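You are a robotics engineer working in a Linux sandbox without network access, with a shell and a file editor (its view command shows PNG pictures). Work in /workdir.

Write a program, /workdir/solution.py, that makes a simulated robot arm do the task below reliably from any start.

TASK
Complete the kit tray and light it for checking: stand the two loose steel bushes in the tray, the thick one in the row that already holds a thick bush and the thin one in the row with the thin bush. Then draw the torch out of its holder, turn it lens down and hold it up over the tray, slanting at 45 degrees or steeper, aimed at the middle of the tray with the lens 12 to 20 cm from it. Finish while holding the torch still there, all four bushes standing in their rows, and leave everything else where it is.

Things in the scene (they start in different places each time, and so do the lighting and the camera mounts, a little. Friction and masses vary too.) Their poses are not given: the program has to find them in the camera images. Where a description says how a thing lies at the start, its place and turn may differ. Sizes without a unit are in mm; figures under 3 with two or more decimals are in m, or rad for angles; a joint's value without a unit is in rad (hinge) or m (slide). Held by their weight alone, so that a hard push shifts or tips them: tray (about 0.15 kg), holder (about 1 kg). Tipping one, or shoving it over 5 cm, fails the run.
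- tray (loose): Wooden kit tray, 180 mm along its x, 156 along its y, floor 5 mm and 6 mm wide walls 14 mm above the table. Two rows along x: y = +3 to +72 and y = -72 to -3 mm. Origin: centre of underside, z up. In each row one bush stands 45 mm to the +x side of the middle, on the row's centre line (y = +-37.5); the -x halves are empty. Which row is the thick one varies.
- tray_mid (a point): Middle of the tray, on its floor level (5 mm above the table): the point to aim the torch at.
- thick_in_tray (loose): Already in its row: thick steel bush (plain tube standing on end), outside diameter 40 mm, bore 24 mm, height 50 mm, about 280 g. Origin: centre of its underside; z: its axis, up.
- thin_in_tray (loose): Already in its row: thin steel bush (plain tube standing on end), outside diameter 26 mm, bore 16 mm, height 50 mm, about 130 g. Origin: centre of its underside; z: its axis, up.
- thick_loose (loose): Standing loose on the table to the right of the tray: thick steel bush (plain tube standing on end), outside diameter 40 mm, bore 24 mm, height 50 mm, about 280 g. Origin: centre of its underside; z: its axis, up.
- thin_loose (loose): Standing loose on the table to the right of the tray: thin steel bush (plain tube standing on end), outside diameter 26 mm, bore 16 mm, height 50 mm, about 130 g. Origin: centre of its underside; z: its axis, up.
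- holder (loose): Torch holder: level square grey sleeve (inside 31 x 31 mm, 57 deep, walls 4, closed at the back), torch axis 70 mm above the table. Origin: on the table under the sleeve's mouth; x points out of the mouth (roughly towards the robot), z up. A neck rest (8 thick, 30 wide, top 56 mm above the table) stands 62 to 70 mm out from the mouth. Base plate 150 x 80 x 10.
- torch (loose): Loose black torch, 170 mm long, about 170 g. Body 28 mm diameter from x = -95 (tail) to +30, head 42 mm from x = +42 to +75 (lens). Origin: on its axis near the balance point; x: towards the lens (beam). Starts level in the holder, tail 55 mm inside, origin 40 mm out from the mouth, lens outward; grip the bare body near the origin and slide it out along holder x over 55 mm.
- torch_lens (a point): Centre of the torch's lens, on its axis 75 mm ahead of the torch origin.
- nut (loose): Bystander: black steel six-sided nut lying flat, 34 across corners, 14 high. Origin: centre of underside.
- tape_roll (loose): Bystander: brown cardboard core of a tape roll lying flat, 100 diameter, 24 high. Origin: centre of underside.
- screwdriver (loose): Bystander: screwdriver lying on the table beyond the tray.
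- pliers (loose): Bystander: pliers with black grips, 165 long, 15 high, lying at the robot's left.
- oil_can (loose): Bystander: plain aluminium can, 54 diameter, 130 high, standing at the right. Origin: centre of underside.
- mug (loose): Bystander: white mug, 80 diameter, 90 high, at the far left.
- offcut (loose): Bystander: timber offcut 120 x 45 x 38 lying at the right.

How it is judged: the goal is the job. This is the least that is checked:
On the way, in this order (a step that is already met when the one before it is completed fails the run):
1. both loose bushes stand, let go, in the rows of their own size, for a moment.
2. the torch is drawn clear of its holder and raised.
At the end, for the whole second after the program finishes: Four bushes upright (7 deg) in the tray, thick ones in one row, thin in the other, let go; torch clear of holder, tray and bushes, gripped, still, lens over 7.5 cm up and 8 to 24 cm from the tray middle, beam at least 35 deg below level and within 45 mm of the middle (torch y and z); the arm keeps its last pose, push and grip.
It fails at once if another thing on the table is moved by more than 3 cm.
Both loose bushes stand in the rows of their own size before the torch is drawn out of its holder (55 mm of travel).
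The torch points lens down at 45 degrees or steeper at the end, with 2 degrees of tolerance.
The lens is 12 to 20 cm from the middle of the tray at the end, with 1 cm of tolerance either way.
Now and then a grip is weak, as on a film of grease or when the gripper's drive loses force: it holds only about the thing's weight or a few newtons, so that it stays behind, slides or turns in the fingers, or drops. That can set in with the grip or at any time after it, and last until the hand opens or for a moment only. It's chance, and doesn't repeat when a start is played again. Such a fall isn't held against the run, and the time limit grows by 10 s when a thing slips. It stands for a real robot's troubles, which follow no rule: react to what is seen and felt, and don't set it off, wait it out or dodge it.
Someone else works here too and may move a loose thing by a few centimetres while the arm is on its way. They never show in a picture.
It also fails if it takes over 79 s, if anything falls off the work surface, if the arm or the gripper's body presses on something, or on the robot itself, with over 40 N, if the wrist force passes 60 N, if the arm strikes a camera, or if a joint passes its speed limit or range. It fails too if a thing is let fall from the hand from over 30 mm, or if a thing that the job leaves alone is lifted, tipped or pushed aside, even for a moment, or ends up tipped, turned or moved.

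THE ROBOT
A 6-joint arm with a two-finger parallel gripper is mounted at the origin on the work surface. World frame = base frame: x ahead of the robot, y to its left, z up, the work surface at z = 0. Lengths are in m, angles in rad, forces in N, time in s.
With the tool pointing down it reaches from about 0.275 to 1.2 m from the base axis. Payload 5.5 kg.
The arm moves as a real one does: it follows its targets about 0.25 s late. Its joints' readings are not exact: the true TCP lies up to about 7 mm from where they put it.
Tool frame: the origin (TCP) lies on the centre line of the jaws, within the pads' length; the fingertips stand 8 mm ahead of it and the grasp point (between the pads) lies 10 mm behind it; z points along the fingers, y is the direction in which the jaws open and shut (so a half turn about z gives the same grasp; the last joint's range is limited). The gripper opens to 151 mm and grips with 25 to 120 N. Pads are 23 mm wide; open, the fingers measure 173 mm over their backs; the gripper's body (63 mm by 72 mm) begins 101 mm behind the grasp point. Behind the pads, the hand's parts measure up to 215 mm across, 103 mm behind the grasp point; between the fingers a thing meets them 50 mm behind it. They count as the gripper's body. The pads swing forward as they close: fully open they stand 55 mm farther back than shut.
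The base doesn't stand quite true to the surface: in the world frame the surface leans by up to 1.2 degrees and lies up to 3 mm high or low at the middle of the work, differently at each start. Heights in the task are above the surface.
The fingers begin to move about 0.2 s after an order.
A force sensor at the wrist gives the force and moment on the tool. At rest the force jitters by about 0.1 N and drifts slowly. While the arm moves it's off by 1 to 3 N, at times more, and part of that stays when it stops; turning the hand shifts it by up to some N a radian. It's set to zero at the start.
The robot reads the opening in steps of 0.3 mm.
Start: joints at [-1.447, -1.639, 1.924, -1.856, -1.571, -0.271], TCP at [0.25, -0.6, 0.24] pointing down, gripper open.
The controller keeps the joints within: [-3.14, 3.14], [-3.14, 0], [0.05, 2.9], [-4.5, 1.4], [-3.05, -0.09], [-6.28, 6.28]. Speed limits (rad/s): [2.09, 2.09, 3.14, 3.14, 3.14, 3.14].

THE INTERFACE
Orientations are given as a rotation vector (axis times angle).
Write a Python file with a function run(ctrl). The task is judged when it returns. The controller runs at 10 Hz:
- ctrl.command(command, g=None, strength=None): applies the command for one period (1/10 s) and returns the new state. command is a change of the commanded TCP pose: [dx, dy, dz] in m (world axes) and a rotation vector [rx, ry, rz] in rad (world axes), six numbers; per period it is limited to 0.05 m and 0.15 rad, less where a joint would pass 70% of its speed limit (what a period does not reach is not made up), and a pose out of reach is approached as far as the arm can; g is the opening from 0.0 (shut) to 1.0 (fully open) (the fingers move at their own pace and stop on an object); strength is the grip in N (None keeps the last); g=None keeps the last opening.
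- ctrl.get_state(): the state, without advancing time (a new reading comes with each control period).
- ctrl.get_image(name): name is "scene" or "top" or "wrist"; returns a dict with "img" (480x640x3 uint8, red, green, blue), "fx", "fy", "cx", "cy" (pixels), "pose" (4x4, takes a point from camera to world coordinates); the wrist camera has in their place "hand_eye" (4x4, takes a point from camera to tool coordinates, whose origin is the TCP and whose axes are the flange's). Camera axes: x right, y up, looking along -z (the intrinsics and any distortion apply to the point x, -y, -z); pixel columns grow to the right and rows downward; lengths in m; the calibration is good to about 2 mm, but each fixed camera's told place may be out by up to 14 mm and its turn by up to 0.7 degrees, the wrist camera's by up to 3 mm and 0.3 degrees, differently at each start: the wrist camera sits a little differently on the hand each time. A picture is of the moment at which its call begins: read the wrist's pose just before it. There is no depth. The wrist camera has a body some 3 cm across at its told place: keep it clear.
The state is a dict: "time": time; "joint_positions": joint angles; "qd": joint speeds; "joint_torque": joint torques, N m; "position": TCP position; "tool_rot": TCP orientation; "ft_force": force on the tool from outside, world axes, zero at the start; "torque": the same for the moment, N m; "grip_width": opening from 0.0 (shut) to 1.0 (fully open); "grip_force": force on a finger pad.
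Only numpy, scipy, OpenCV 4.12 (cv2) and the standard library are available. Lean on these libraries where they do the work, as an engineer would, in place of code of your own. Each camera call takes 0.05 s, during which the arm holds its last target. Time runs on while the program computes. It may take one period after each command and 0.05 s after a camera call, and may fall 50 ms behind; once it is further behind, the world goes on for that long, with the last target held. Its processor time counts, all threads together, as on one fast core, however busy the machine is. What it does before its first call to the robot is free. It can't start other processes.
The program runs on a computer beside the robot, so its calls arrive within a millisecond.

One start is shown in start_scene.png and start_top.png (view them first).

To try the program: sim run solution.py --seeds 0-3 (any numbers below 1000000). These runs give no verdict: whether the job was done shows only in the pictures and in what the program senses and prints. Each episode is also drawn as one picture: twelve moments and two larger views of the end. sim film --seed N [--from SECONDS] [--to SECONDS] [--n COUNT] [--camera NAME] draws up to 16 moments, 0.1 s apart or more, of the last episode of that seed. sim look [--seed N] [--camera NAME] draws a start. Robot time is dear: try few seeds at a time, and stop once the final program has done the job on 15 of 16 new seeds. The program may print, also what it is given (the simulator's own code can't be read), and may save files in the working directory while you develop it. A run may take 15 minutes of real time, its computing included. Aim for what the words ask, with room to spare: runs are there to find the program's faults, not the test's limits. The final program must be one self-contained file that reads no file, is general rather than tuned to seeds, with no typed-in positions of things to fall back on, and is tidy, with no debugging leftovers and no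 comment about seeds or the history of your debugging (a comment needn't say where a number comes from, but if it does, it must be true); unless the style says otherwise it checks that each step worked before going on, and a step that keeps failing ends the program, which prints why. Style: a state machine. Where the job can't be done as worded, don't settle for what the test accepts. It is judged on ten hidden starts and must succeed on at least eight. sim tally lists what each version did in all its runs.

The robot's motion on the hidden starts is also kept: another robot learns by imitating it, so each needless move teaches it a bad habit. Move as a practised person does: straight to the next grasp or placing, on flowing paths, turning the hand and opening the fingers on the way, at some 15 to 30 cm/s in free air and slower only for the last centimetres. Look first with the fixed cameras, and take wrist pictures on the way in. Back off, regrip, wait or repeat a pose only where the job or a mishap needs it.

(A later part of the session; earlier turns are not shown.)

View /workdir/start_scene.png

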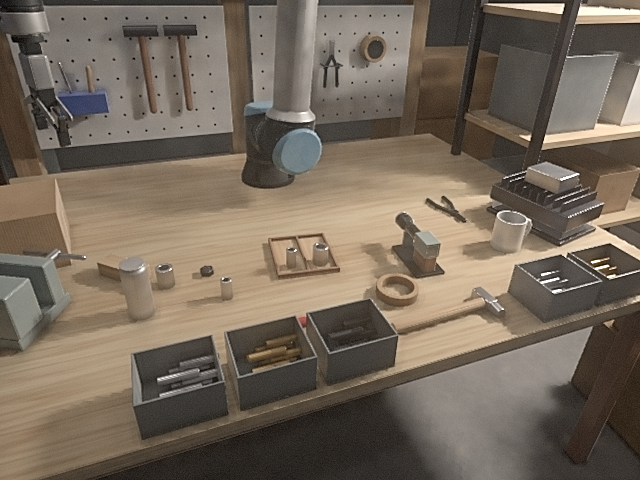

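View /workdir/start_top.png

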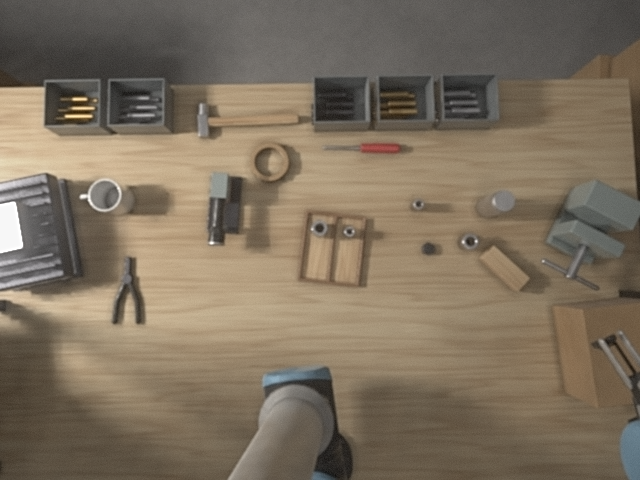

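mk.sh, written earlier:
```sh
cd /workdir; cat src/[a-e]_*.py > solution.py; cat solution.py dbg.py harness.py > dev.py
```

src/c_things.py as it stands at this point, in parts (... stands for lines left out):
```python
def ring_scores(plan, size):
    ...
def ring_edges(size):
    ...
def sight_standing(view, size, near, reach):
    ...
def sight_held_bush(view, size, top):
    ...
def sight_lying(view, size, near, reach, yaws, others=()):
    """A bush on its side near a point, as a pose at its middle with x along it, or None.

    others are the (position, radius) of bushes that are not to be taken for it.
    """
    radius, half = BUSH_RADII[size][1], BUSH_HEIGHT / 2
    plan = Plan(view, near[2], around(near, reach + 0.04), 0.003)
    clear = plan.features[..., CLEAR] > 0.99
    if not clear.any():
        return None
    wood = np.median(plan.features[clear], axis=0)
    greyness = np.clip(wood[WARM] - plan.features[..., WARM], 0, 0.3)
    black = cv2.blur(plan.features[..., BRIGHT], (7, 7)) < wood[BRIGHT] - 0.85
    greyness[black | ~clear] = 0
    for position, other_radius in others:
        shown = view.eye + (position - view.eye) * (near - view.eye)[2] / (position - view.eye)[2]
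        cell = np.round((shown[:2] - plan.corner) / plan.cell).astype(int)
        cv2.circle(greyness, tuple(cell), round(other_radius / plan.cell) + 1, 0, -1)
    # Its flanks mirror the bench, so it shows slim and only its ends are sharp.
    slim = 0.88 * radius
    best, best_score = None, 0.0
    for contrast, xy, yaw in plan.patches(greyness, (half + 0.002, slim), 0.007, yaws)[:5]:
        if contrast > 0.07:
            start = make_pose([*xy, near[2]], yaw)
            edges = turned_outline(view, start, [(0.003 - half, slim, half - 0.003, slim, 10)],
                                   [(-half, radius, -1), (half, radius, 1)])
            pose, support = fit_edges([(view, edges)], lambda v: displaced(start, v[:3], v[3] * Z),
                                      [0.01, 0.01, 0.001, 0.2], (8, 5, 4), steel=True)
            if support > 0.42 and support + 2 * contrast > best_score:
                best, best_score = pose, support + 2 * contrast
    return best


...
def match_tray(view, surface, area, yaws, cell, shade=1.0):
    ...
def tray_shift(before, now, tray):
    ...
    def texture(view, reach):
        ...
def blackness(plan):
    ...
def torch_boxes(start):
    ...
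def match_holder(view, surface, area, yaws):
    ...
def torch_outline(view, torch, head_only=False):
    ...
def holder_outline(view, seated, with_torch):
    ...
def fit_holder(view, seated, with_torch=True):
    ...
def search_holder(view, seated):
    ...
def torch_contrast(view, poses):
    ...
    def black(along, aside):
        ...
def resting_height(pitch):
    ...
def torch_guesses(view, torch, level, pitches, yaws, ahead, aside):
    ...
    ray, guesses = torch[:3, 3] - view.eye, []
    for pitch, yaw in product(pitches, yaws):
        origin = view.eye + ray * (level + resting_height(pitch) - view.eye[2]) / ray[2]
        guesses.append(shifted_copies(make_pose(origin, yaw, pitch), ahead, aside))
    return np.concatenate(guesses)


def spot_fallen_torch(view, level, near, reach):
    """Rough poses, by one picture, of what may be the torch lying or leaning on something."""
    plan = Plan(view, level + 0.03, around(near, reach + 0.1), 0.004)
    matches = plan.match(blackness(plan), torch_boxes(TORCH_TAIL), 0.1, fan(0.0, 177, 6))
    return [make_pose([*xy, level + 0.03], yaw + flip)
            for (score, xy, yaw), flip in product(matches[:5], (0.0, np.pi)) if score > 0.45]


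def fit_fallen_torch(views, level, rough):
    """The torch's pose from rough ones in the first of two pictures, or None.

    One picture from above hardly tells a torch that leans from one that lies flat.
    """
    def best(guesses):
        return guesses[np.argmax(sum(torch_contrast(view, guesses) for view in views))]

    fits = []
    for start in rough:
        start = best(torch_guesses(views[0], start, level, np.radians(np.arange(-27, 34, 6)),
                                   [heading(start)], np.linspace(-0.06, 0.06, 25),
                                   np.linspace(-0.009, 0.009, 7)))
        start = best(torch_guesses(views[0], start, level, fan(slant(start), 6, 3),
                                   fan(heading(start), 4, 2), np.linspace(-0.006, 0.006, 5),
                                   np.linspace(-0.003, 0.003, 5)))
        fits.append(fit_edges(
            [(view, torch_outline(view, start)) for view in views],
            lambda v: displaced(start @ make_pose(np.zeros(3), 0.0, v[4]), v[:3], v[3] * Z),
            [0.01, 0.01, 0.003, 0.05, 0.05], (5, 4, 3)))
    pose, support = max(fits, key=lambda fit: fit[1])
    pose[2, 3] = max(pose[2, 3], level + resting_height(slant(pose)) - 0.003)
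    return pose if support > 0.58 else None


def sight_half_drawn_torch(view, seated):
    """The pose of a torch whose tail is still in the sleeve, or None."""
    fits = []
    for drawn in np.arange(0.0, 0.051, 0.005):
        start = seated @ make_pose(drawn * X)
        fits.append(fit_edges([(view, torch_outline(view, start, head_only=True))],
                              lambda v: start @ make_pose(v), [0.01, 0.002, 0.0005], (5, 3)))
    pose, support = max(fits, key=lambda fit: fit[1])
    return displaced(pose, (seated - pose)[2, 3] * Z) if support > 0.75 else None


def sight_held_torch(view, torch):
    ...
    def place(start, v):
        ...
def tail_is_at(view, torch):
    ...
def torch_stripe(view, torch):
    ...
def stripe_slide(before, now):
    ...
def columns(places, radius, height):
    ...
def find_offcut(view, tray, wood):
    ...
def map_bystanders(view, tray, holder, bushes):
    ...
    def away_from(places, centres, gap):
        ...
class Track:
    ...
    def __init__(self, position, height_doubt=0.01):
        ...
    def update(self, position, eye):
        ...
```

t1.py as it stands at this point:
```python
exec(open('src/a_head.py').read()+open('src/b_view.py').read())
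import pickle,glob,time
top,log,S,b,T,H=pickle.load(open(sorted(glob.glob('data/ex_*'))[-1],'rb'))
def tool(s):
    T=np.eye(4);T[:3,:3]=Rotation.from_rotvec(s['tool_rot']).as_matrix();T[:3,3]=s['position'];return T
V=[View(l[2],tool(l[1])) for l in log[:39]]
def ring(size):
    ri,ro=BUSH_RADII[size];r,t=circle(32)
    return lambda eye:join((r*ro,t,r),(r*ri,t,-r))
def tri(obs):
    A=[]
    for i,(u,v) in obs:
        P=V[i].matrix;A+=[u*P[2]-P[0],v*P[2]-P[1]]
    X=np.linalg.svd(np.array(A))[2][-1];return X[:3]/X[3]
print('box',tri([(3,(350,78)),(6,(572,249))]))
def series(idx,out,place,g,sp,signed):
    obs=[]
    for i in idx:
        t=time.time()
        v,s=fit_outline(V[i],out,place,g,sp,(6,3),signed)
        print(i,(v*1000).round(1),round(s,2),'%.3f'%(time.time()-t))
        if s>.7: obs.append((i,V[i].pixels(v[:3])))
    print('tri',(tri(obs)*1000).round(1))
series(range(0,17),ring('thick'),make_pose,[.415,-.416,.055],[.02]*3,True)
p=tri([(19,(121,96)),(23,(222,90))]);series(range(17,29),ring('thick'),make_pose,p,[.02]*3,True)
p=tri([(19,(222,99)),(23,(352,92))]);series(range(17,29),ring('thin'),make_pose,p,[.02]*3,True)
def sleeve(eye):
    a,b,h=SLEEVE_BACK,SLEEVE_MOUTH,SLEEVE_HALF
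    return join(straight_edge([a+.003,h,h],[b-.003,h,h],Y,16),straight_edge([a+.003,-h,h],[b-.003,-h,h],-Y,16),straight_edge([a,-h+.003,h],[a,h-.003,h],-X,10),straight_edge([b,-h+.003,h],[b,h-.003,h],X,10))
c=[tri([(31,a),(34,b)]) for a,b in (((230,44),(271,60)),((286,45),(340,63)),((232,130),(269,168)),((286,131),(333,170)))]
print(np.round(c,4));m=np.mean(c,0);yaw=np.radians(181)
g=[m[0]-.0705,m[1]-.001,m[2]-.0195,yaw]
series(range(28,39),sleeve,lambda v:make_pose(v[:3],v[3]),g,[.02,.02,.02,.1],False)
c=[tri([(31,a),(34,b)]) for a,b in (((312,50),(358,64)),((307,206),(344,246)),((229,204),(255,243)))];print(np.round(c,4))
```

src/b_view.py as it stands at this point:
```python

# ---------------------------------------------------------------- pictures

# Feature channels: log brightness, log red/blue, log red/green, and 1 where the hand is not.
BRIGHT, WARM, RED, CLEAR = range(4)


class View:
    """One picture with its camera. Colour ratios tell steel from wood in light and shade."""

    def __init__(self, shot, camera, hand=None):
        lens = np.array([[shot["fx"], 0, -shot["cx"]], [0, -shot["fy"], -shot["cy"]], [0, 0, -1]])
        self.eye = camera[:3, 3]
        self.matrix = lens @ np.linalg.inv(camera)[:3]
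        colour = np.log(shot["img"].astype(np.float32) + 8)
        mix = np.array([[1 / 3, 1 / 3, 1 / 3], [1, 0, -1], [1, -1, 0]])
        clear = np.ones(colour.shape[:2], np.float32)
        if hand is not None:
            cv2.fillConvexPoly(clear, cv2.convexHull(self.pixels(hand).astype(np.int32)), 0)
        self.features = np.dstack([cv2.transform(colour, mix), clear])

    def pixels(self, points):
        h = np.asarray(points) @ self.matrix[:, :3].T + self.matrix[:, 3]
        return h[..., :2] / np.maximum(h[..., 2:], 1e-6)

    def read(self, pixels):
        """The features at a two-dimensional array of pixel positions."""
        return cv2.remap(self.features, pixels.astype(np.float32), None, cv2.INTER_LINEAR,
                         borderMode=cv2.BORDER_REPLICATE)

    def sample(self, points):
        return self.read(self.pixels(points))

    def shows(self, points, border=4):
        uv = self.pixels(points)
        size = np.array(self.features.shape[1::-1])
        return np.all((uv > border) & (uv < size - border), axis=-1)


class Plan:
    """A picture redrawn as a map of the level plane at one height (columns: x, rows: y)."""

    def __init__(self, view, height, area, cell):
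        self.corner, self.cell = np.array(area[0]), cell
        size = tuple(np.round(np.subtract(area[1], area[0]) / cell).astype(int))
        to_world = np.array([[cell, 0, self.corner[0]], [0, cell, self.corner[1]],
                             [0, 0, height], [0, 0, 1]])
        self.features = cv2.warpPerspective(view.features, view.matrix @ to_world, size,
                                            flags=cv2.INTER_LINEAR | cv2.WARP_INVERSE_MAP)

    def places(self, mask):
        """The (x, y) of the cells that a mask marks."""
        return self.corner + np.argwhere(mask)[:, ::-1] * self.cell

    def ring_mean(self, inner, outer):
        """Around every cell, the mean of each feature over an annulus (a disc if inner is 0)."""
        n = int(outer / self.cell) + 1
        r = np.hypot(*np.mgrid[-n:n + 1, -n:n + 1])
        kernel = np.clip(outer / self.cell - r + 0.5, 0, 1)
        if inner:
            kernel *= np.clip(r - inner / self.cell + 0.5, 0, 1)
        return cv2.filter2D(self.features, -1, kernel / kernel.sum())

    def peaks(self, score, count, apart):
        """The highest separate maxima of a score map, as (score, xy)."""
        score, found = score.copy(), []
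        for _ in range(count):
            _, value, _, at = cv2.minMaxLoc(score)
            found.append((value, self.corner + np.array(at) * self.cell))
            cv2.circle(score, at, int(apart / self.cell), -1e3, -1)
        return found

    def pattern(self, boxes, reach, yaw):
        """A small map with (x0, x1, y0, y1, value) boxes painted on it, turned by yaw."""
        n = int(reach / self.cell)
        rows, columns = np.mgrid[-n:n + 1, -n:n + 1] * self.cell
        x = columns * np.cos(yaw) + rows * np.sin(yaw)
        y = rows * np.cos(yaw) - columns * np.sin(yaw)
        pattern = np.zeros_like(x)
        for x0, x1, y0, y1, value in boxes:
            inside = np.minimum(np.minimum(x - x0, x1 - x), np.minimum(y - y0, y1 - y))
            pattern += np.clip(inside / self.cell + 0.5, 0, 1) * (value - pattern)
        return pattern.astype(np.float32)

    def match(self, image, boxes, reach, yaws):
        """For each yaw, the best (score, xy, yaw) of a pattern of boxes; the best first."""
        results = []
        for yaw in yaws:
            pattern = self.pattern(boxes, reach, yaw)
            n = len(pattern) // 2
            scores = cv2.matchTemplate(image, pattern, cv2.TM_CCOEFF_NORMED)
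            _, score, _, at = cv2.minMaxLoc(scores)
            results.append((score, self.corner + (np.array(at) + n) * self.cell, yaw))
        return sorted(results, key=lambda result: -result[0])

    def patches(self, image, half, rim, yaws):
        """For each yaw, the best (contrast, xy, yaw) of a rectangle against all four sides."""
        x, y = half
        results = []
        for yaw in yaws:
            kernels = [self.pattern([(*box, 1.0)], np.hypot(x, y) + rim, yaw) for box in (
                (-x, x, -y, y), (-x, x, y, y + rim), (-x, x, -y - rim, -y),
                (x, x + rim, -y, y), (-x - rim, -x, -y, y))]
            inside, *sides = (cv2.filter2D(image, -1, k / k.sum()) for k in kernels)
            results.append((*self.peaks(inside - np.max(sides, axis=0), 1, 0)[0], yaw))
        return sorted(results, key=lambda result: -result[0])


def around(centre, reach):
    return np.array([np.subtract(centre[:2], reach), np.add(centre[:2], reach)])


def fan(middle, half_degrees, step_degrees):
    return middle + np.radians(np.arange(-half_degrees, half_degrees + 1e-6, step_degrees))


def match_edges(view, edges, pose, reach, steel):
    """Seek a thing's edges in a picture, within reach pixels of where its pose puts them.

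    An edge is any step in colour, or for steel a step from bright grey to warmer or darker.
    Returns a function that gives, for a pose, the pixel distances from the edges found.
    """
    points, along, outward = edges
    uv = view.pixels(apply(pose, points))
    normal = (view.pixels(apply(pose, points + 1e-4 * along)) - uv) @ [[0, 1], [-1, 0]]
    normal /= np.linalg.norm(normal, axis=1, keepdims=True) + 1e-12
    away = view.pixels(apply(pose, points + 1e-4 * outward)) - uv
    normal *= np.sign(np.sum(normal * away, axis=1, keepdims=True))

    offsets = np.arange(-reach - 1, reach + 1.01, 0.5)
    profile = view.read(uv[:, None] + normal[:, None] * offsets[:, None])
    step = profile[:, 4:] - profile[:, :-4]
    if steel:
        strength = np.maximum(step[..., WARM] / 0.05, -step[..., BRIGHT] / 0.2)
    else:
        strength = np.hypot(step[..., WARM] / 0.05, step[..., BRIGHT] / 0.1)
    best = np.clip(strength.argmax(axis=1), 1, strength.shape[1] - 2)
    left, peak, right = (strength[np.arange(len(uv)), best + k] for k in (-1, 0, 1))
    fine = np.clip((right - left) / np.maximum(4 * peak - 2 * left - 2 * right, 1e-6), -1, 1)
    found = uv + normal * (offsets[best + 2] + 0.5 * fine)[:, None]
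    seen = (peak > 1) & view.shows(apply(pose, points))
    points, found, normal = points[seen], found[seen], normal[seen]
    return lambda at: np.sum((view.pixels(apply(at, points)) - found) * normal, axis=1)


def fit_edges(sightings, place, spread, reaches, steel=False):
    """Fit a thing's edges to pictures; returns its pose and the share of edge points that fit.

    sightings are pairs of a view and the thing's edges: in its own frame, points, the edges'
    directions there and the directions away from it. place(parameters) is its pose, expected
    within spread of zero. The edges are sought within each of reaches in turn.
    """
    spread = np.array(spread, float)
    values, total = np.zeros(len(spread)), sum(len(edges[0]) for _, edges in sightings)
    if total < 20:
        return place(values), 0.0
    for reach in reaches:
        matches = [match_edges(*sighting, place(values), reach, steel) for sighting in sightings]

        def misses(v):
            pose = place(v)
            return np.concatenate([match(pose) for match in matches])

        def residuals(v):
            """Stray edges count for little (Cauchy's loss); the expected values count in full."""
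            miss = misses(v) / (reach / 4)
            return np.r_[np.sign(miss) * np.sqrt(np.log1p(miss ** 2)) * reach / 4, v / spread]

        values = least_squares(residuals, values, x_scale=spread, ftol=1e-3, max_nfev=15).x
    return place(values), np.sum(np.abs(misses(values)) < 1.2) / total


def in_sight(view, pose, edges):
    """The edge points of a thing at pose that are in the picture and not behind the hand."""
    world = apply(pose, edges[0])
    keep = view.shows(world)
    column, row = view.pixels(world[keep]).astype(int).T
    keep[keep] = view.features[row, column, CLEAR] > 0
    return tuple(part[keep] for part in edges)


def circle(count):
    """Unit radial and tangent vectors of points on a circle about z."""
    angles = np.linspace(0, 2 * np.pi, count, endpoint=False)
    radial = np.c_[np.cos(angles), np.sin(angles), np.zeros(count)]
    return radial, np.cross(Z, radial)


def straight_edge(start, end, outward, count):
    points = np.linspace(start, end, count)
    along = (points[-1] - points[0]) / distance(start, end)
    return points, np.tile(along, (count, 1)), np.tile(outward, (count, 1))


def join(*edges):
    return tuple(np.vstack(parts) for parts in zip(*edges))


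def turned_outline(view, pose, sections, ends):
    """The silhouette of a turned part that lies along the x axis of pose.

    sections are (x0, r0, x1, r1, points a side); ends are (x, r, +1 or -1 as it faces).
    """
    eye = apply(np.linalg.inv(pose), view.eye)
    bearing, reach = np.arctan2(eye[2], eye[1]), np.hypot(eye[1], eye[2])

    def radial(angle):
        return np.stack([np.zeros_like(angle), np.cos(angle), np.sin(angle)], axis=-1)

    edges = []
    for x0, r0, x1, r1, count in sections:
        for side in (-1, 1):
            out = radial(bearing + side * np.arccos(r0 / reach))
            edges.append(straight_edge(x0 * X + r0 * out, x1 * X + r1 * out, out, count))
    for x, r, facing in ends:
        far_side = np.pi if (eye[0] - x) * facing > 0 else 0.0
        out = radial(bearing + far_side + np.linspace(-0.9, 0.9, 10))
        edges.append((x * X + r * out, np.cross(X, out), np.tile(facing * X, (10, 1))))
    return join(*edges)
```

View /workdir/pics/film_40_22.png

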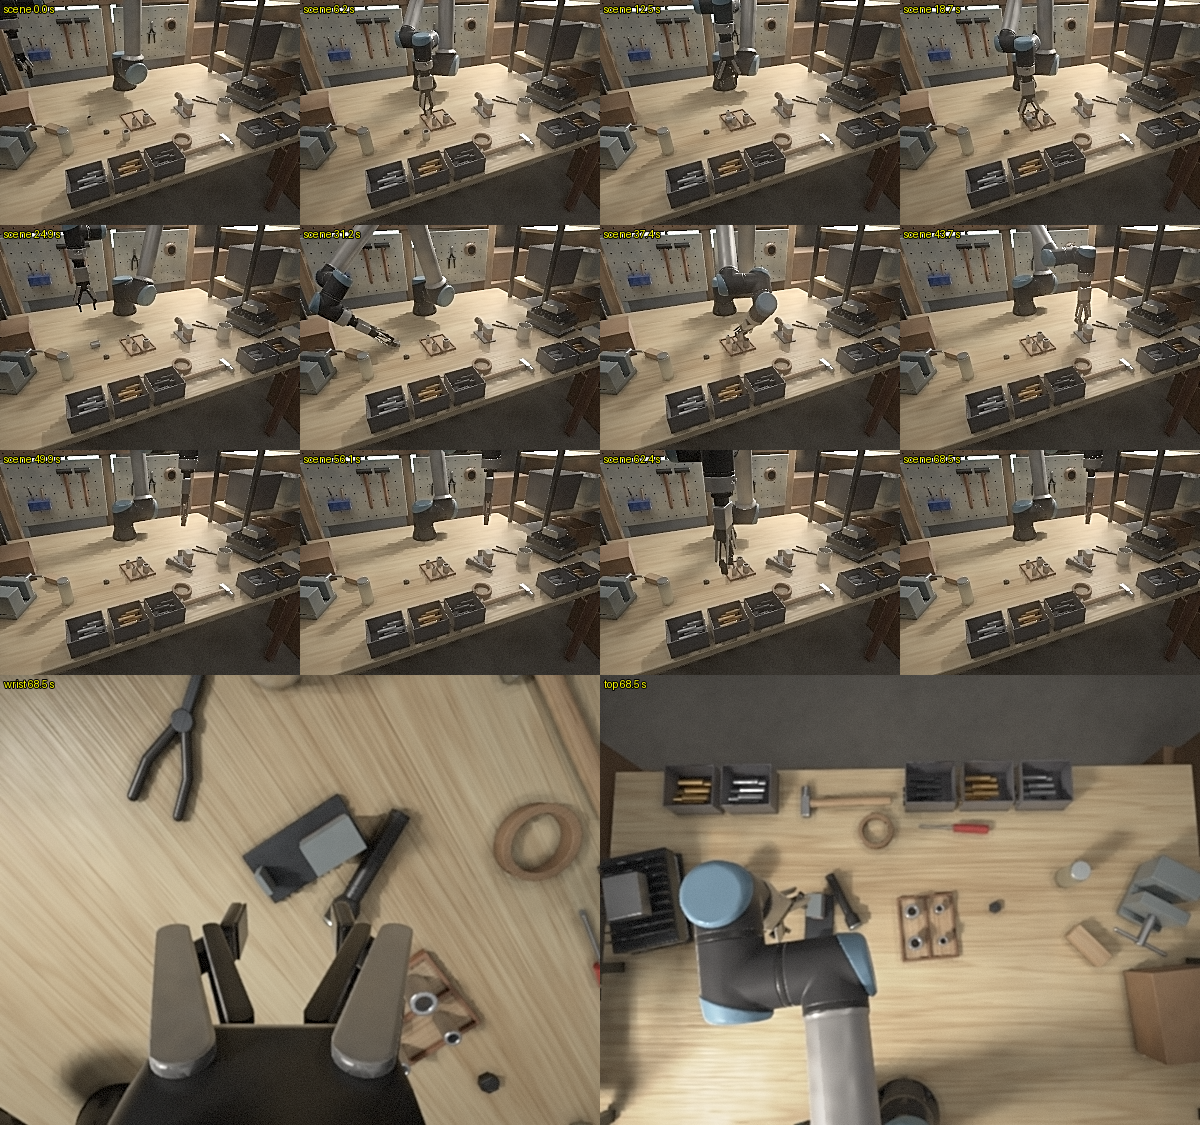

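```bash
cd /workdir && cat lib.py t11.py t4.py; python3 - <<'E'
from lib import *
L=load('386_625')
print(type(L), L.keys() if hasattr(L,'keys') else len(L))
E
```

```text
exec(open('/workdir/solution.py').read())
import pickle,glob,time,sys
def load(name):
    shots=[]
    for f in sorted(glob.glob('/workdir/data/run_*'+name+'.*.pkl')):
        a,st=pickle.load(open(f,'rb'));shots+=a
    return [(n,s,{**im,'img':cv2.imdecode(im['img'],1)}) for n,s,im in shots],st
def tool(s):
    T=np.eye(4);T[:3,:3]=Rotation.from_rotvec(s['tool_rot']).as_matrix();T[:3,3]=s['position'];return T
def view(sh):
    n,s,im=sh
    if n!='wrist': return View(im,im['pose'])
    return View(im,tool(s)@im['hand_eye'],apply(tool(s),finger_points(s['grip_width']*.151)))
def sheet(ims,cols=3,name='z.png'):
    ims=list(ims)
    while len(ims)%cols: ims.append(np.zeros_like(ims[0]))
    cv2.imwrite('/workdir/'+name,np.vstack([np.hstack(ims[k:k+cols]) for k in range(0,len(ims),cols)])[...,::-1])
def at(shots,t,cam='wrist'): return min((s for s in shots if s[0]==cam),key=lambda s:abs(s[1]['time']-t))
def lab(sh):
    im=sh[2]['img'].copy();cv2.putText(im,'%.2f'%sh[1]['time'],(5,25),0,.8,(255,255,0),2);return im
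exec(open('t7.py').read().split("\nif __name__")[0])
for n,ts,lev in (('912_235',((21.3,22.8),(22.8,26.8),(26.8,22.8)),.005),('865_293',((21.2,23),),.002),('146_866',((25.5,26.6),),0),('121_924',((25,26.07),),0)):
  sh,st=load(n)
  for t,t2 in ts:
    x=at(sh,t);v=view(x);c=apply(tool(x[1]),[.07,0,0])*[1,1,0]
    r,tt=tm(fit_fallen_torch,[v,view(at(sh,t2))],lev,spot_fallen_torch(v,lev,c,.22))
    print(n,t,r is not None and ypr(r),tt,L())
exec(open('lib.py').read())
sh,st=load(sys.argv[1])
sheet([lab(at(sh,float(t))) for t in sys.argv[2:]])
<class 'tuple'> 2
```

```bash
cd /workdir && cat t7.py | head -30; cat > t13.py <<'E'
exec(open('lib.py').read())
sh,st=load('386_625')
w=[s for s in sh if s[0]=='wrist' and s[1]['time']>47]
print([round(s[1]['time'],1) for s in w])
ims=[]
for x in w:
    v=view(x);c=apply(tool(x[1]),[.07,0,0])*[1,1,0]
    plan = Plan(v, 0.03, around(c, 0.32), 0.004)
    m = plan.match(blackness(plan), torch_boxes(TORCH_TAIL), 0.1, fan(0.0, 177, 6))
    print(round(x[1]['time'],1),[(round(a,2),b.round(3),round(np.degrees(c))) for a,b,c in m[:5]])
    ims.append(lab(x))
sheet(ims[:9])
E
python3 t13.py
```

View /workdir/z.png

```text
exec(open('t5.py').read().split("if __name__")[0])
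_fe=fit_edges;LAST=[]
def fit_edges(*a,**k):
    r=_fe(*a,**k);LAST.append(round(float(r[1]),2));return r
def L():
    o=LAST[:];LAST.clear();return o
def tm(f,*a):
    t=time.time();r=f(*a);return r,'%.0fms'%(1000*(time.time()-t))
if __name__=='__main__':
  sh,st=load('_541')
  for t,size in ((4.1,'thin'),(5,'thin'),(5.5,'thin'),(6,'thin'),(10.8,'thick'),(12,'thick'),(12.5,'thick'),(13,'thick')):
    x=at(sh,t);T=tool(x[1])
    for up in (0,.018):
        p=sight_held_bush(view(x),size,make_pose(apply(T,[0,0,-.023-up])));print(t,up,p is not None and (apply(np.linalg.inv(T),p[:3,3])*1e3).round(1),L())
  g=make_pose([.6285,.2483,.0747],np.radians(-166.7))
  for x in sh:
    if x[0]=='wrist' and 15.7<x[1]['time']<17.5:
        r,t=tm(search_holder,view(x),displaced(g,[.02,-.02,0]));print(round(x[1]['time'],2),r is not None and ypr(r),t,L())
  held=np.linalg.inv(tool(at(sh,18.1)[1]))@g
  s0=torch_stripe(view(at(sh,18.1)),g)
  for x in sh:
    if x[0]=='wrist' and 18.2<x[1]['time']<20.2:
        print('stripe',[stripe_slide(s0,torch_stripe(view(x),tool(x[1])@held@make_pose(d*X))) for d in (0,.005,.01,.025)])
  x=at(sh,22,'scene');P=tool(x[1])@held;L()
  for Q in (P,P@make_pose(-.04*X,0,.4)):
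    r,t=tm(sight_held_torch,view(x),Q);print('scene',ypr(np.linalg.inv(P)@r),t,L())
  for x in sh:
    if x[0]=='wrist' and 13<x[1]['time']<14.2:
      for shade in (1,.3,0):
        s,T=match_tray(view(x),.003,around([.465,.077],.175),fan(.26,8,2),.0025,shade);print('tray',shade,round(s,2),ypr(T),end=' | ')
[48.6, 50.4, 52.5, 54.3, 55.3, 57.6, 58.6, 60.9, 62.7, 64.6, 66.6, 67.0]
48.6 [(0.54, array([0.52 , 0.212]), 147), (0.53, array([0.524, 0.212]), 153), (0.53, array([0.536, 0.204]), -33), (0.52, array([0.532, 0.204]), -39), (0.51, array([0.528, 0.204]), 159)]
50.4 [(0.5, array([0.53 , 0.237]), 9), (0.5, array([0.53 , 0.237]), 15), (0.49, array([0.534, 0.229]), 159), (0.49, array([0.538, 0.229]), 153), (0.49, array([0.53 , 0.229]), 3)]
52.5 [(0.45, array([0.539, 0.205]), 165), (0.44, array([0.543, 0.201]), 171), (0.44, array([0.503, 0.253]), 9), (0.44, array([0.535, 0.209]), 159), (0.43, array([0.539, 0.205]), -27)]
54.3 [(0.51, array([0.536, 0.23 ]), 153), (0.51, array([0.532, 0.23 ]), 159), (0.51, array([0.528, 0.246]), -171), (0.5, array([0.524, 0.242]), -165), (0.5, array([0.528, 0.226]), 165)]
55.3 [(0.54, array([0.534, 0.227]), 153), (0.52, array([0.534, 0.231]), 159), (0.52, array([0.538, 0.231]), 147), (0.5, array([0.53 , 0.235]), -9), (0.5, array([0.53 , 0.231]), -15)]
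57.6 [(0.5, array([0.374, 0.092]), 99), (0.5, array([0.37 , 0.096]), -87), (0.49, array([0.366, 0.096]), 93), (0.49, array([0.37 , 0.096]), 105), (0.48, array([0.37 , 0.096]), -81)]
58.6 [(0.46, array([0.353, 0.159]), -87), (0.45, array([0.461, 0.259]), -69), (0.45, array([0.465, 0.263]), -75), (0.45, array([0.457, 0.259]), -63), (0.45, array([0.353, 0.159]), -93)]
60.9 [(0.49, array([ 0.847, -0.176]), 99), (0.47, array([ 0.843, -0.18 ]), 105), (0.46, array([ 0.851, -0.176]), 93), (0.43, array([ 0.847, -0.18 ]), -81), (0.43, array([ 0.851, -0.18 ]), -87)]
62.7 [(0.43, array([ 0.949, -0.354]), 99), (0.43, array([ 0.949, -0.354]), 93), (0.42, array([ 0.953, -0.262]), -93), (0.41, array([ 0.949, -0.262]), -99), (0.41, array([ 0.897, -0.07 ]), 129)]
64.6 [(0.51, array([0.545, 0.202]), 171), (0.5, array([0.545, 0.202]), 165), (0.46, array([0.561, 0.198]), -9), (0.45, array([0.549, 0.202]), -15), (0.45, array([0.541, 0.206]), 159)]
66.6 [(0.5, array([0.532, 0.229]), 159), (0.5, array([0.536, 0.229]), 153), (0.49, array([0.528, 0.233]), 15), (0.48, array([0.528, 0.229]), 9), (0.48, array([0.532, 0.225]), 165)]
67.0 [(0.5, array([0.536, 0.23 ]), 153), (0.5, array([0.536, 0.226]), 159), (0.49, array([0.532, 0.234]), 15), (0.48, array([0.528, 0.23 ]), 9), (0.48, array([0.54, 0.23]), 147)]
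```

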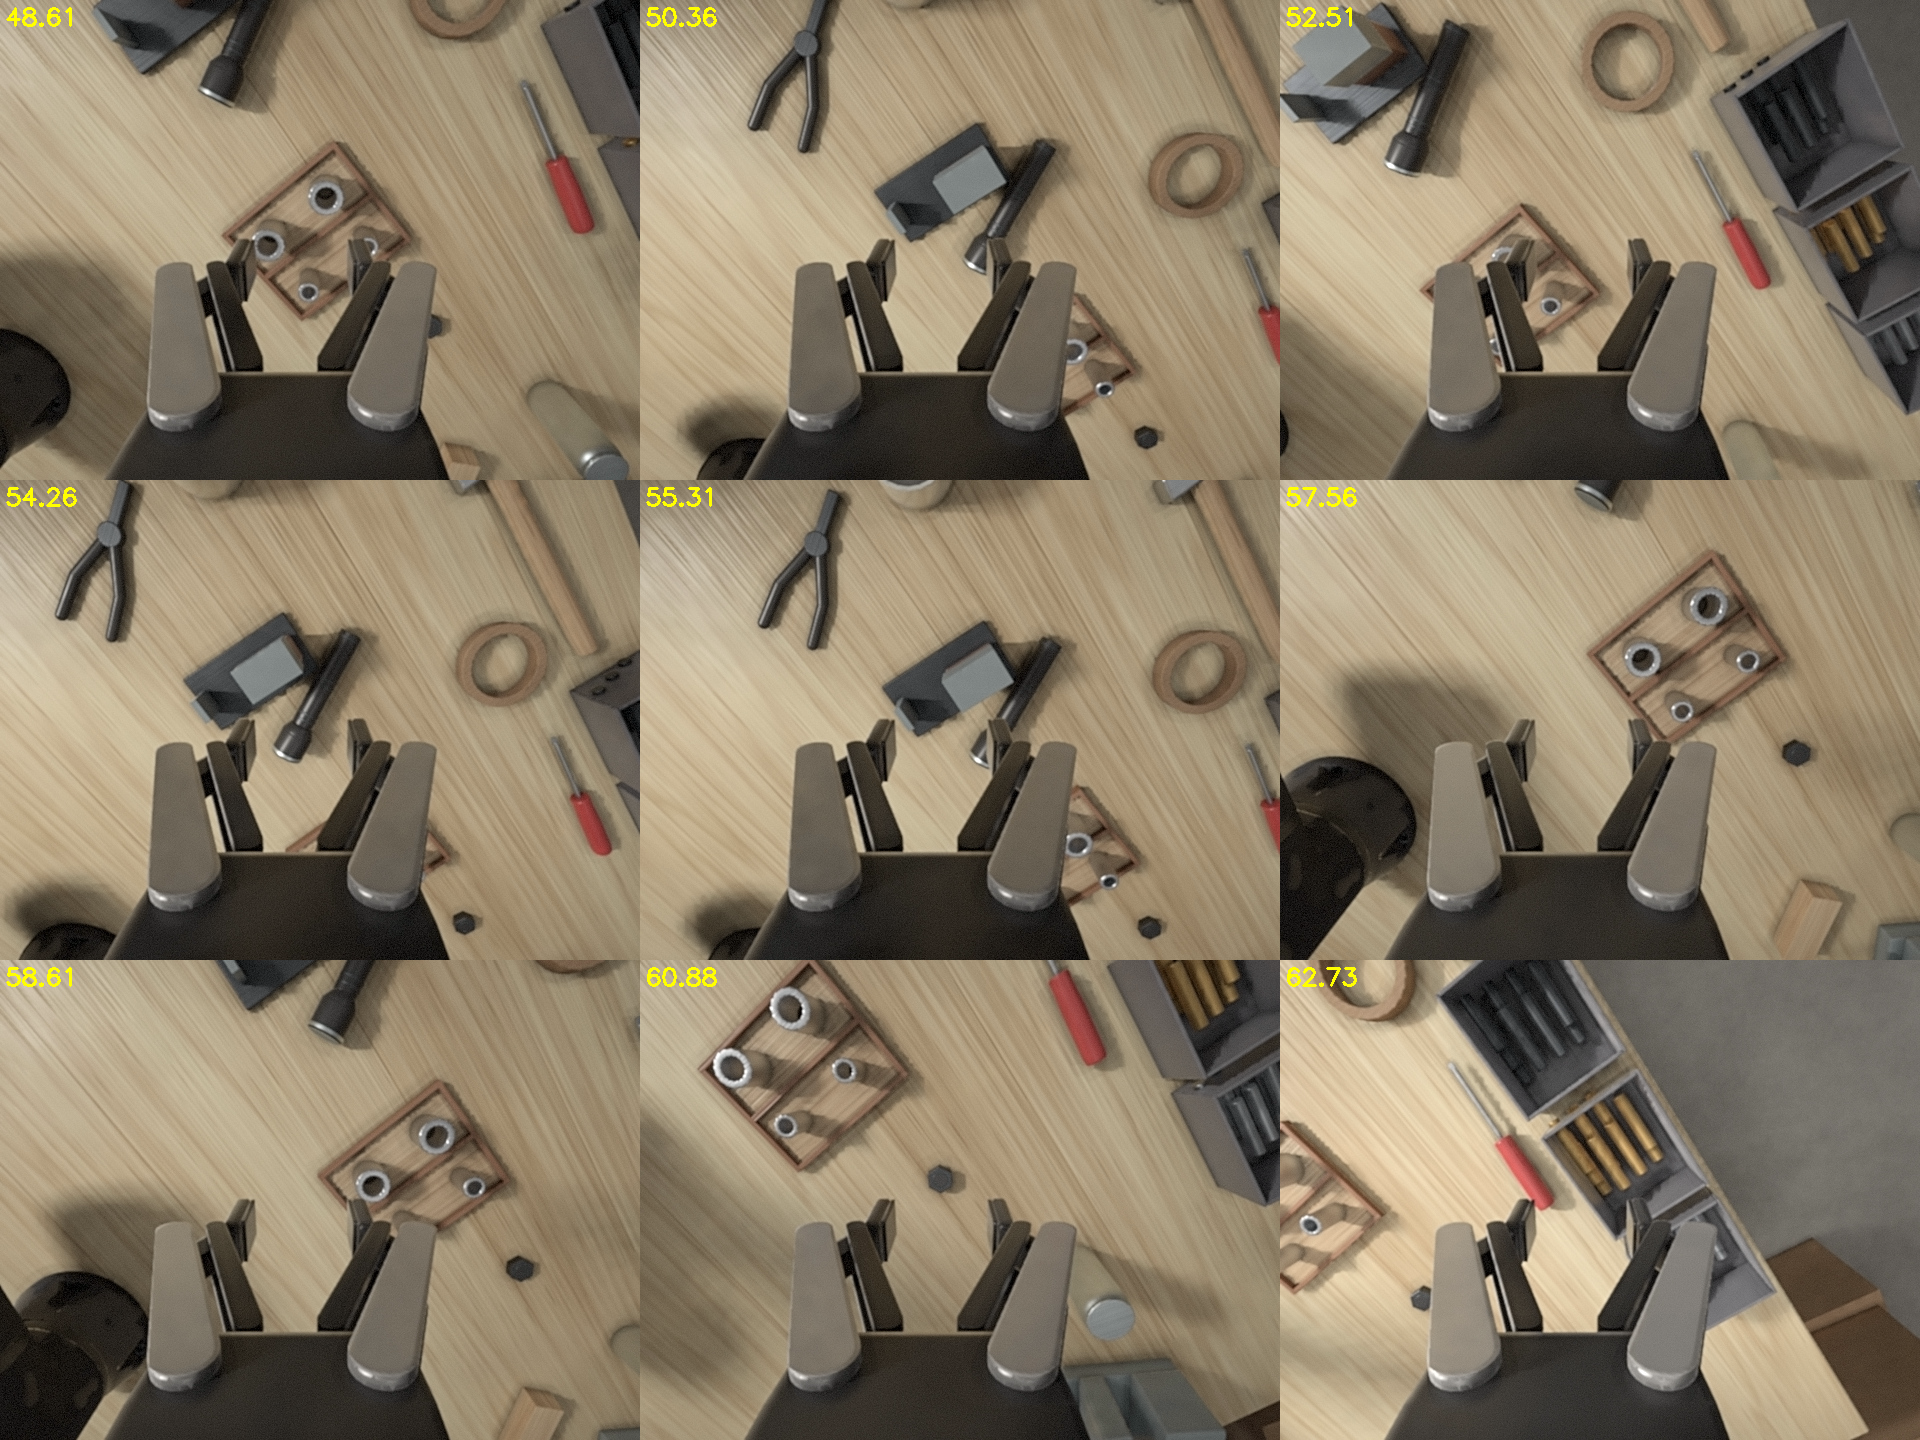

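```bash
cd /workdir && python3 - <<'E'
import re
p='src/c_things.py';s=open(p).read()
old=s[s.index('def spot_fallen_torch'):s.index('def fit_fallen_torch')]
new='''def spot_fallen_torch(view, level, near, holder):
    """Rough poses, by one picture, of what may be the torch lying or leaning on something."""
    height = level + 0.03
    plan = Plan(view, height, around(near, 0.32), 0.004)
    black = blackness(plan)
    # The holder is as black as the torch, which may lie beside it or on it.
    corners = apply(holder, np.vstack([box_points([-0.11, 0.04], [-0.04, 0.04], [-0.06]),
                                       box_points([-0.1, -0.04], [-0.02, 0.02], [0.02])]))
    beside = cv2.fillConvexPoly(black.copy(), cv2.convexHull(plan.cells(view, corners)), 0.15)
    matches = sorted((match for image in (beside, black) for match in plan.match(
        image, torch_boxes(TORCH_TAIL), 0.1, fan(0.0, 177, 6))[:3]), key=lambda match: -match[0])
    return [make_pose([*xy, height], yaw + flip)
            for (score, xy, yaw), flip in product(matches, (0.0, np.pi)) if score > 0.45]


'''
s=s.replace(old,new)
s=s.replace('''        shown = view.eye + (position - view.eye) * (near - view.eye)[2] / (position - view.eye)[2]
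        cell = np.round((shown[:2] - plan.corner) / plan.cell).astype(int)
        cv2.circle(greyness, tuple(cell), round(other_radius / plan.cell) + 1, 0, -1)
''','''        cv2.circle(greyness, plan.cells(position), round(other_radius / plan.cell) + 1, 0, -1)
''').replace('plan.cells(view, corners)','plan.cells(corners)')
s=s.replace('''        fits.append(fit_edges(
            [(view, torch_outline(view, start)) for view in views],
''','''        fits.append(fit_edges(
            [(view, torch_outline(view, start)) for view in views],
''')
open(p,'w').write(s)
p='src/b_view.py';s=open(p).read()
s=s.replace('''        self.corner, self.cell = np.array(area[0]), cell
''','''        self.corner, self.cell, self.height, self.eye = np.array(area[0]), cell, height, view.eye
''')
s=s.replace('''    def ring_mean(self''','''    def cells(self, points):
        """The (column, row) at which points show, whatever their height."""
        rays = points - self.eye
        shown = self.eye + rays * (self.height - self.eye[2]) / rays[..., 2:]
        return np.round((shown[..., :2] - self.corner) / self.cell).astype(np.int32)

    def ring_mean(self''')
open(p,'w').write(s)
E
sh mk.sh; cat > t13.py <<'E'
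exec(open('t7.py').read().split("\nif __name__")[0])
def holder_of(sh):
    v=view(at(sh,0,'top'));left = np.array([[WORK_AREA[0, 0], 0.0], WORK_AREA[1] + 0.04])
    h=match_holder(v,0.,left,fan(np.pi,48,4))[1]
    for x in sh:
        if x[0]=='wrist' and view(x).shows(h[:3,3],40) and x[1]['position'][2]<.2 and abs(x[1]['position'][1]-h[1,3])<.05:
            r=search_holder(view(x),h)
            if r is not None: return r
    return h
for n,ts,lev in (('386_625',((48.6,50.4),(50.4,52.5),(52.5,54.3),(54.3,52.5),(54.3,48.6),(57.6,58.6),(58.6,54.3),(60.9,62.7),(64.6,66.6)),0),('912_235',((21.3,22.8),(22.8,26.8),(26.8,22.8)),.005),('865_293',((21.2,23),),.002),('146_866',((25.5,26.6),),0),('121_924',((25,26.07),),0)):
  sh,st=load(n);H=holder_of(sh);L()
  for t,t2 in ts:
    x=at(sh,t);v=view(x);c=apply(tool(x[1]),[.07,0,0])*[1,1,0]
    ro,t0=tm(spot_fallen_torch,v,lev,c,H)
    if not ro: print(n,t,'none');continue
    r,tt=tm(fit_fallen_torch,[v,view(at(sh,t2))],lev,ro)
    print(n,t,ypr(ro[0]),t0,r is not None and ypr(r),tt,L())
E
python3 t13.py
```

```text
386_625 48.6 [ 571.7  160.1   30.  -153.     0. ] 40ms [ 574.6  162.2   19.  -151.9   -2.6] 364ms [0.61, 0.37, 0.26, 0.37, 0.46, 0.58, 0.28, 0.31, 0.22, 0.22, 0.32, 0.18]
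386_625 50.4 [ 573.8  165.5   30.  -153.     0. ] 40ms [ 574.3  162.    18.8 -152.1   -3.5] 380ms [0.78, 0.44, 0.49, 0.54, 0.52, 0.78, 0.23, 0.21, 0.18, 0.15, 0.3, 0.26]
386_625 52.5 [ 570.5  160.7   30.  -153.     0. ] 42ms [ 574.3  162.1   18.4 -152.4   -2.8] 253ms [0.84, 0.42, 0.72, 0.44, 0.44, 0.82, 0.29, 0.26]
386_625 54.3 [ 575.7  166.2   30.  -153.     0. ] 43ms [ 574.2  162.1   18.4 -152.4   -2.7] 388ms [0.81, 0.46, 0.24, 0.19, 0.3, 0.24, 0.43, 0.54, 0.19, 0.27, 0.51, 0.38]
386_625 54.3 [ 575.7  166.2   30.  -153.     0. ] 42ms [ 574.1  162.    18.2 -152.2   -1.7] 363ms [0.66, 0.39, 0.23, 0.16, 0.21, 0.14, 0.36, 0.66, 0.17, 0.19, 0.43, 0.36]
386_625 57.6 [374.   96.2  30.   99.   -0. ] 41ms False 337ms [0.02, 0.16, 0.04, 0.02, 0.02, 0.05, 0.02, 0.16, 0.04, 0.02, 0.04, 0.07]
386_625 58.6 [ 568.9  159.4   30.  -153.     0. ] 42ms [ 574.4  162.    17.3 -152.1   -1. ] 401ms [0.58, 0.34, 0.54, 0.33, 0.43, 0.33, 0.12, 0.14, 0.17, 0.3, 0.17, 0.17]
386_625 60.9 [ 846.8 -176.    30.    99.    -0. ] 41ms False 376ms [0.27, 0.28, 0.27, 0.28, 0.31, 0.26, 0.31, 0.26, 0.26, 0.25, 0.26, 0.25]
386_625 64.6 [ 573.1  161.8   30.  -153.     0. ] 41ms [ 574.2  162.1   19.  -152.1   -3.8] 384ms [0.81, 0.43, 0.81, 0.41, 0.43, 0.82, 0.25, 0.26, 0.33, 0.28, 0.35, 0.29]
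912_235 21.3 [ 551.2   98.8   35.  -141.     0. ] 41ms [ 553.2   98.    25.  -140.1   -5.5] 367ms [0.61, 0.4, 0.61, 0.4, 0.25, 0.34, 0.25, 0.34, 0.46, 0.39, 0.46, 0.39]
912_235 22.8 [573.3 114.   35.   39.   -0. ] 41ms [ 553.5   97.9   23.6 -140.4   -4.4] 360ms [0.43, 0.81, 0.43, 0.81, 0.48, 0.81, 0.48, 0.81, 0.43, 0.68, 0.43, 0.68]
912_235 26.8 [566.4 120.3  35.   45.   -0. ] 39ms [ 553.6   97.9   23.5 -140.3   -4.2] 344ms [0.46, 0.81, 0.46, 0.81, 0.43, 0.81, 0.43, 0.81, 0.29, 0.66, 0.29, 0.66]
865_293 21.2 [445.9 331.6  32.   27.   -0. ] 40ms [ 433.6  320.7   43.9 -154.3   19.6] 405ms [0.58, 0.83, 0.81, 0.57, 0.34, 0.54, 0.38, 0.54, 0.63, 0.79, 0.34, 0.81]
146_866 25.5 [411.1 390.5  30.  -15.    0. ] 39ms [394.6 392.3  44.7 164.5  19.8] 367ms [0.4, 0.67, 0.72, 0.56, 0.27, 0.74, 0.71, 0.38, 0.43, 0.67, 0.44, 0.69]
121_924 25 [ 482.2  243.6   30.  -153.     0. ] 39ms [ 486.6  242.8   17.9 -156.4   -2.7] 345ms [0.76, 0.52, 0.76, 0.52, 0.75, 0.48, 0.75, 0.48, 0.51, 0.76, 0.51, 0.76]
```

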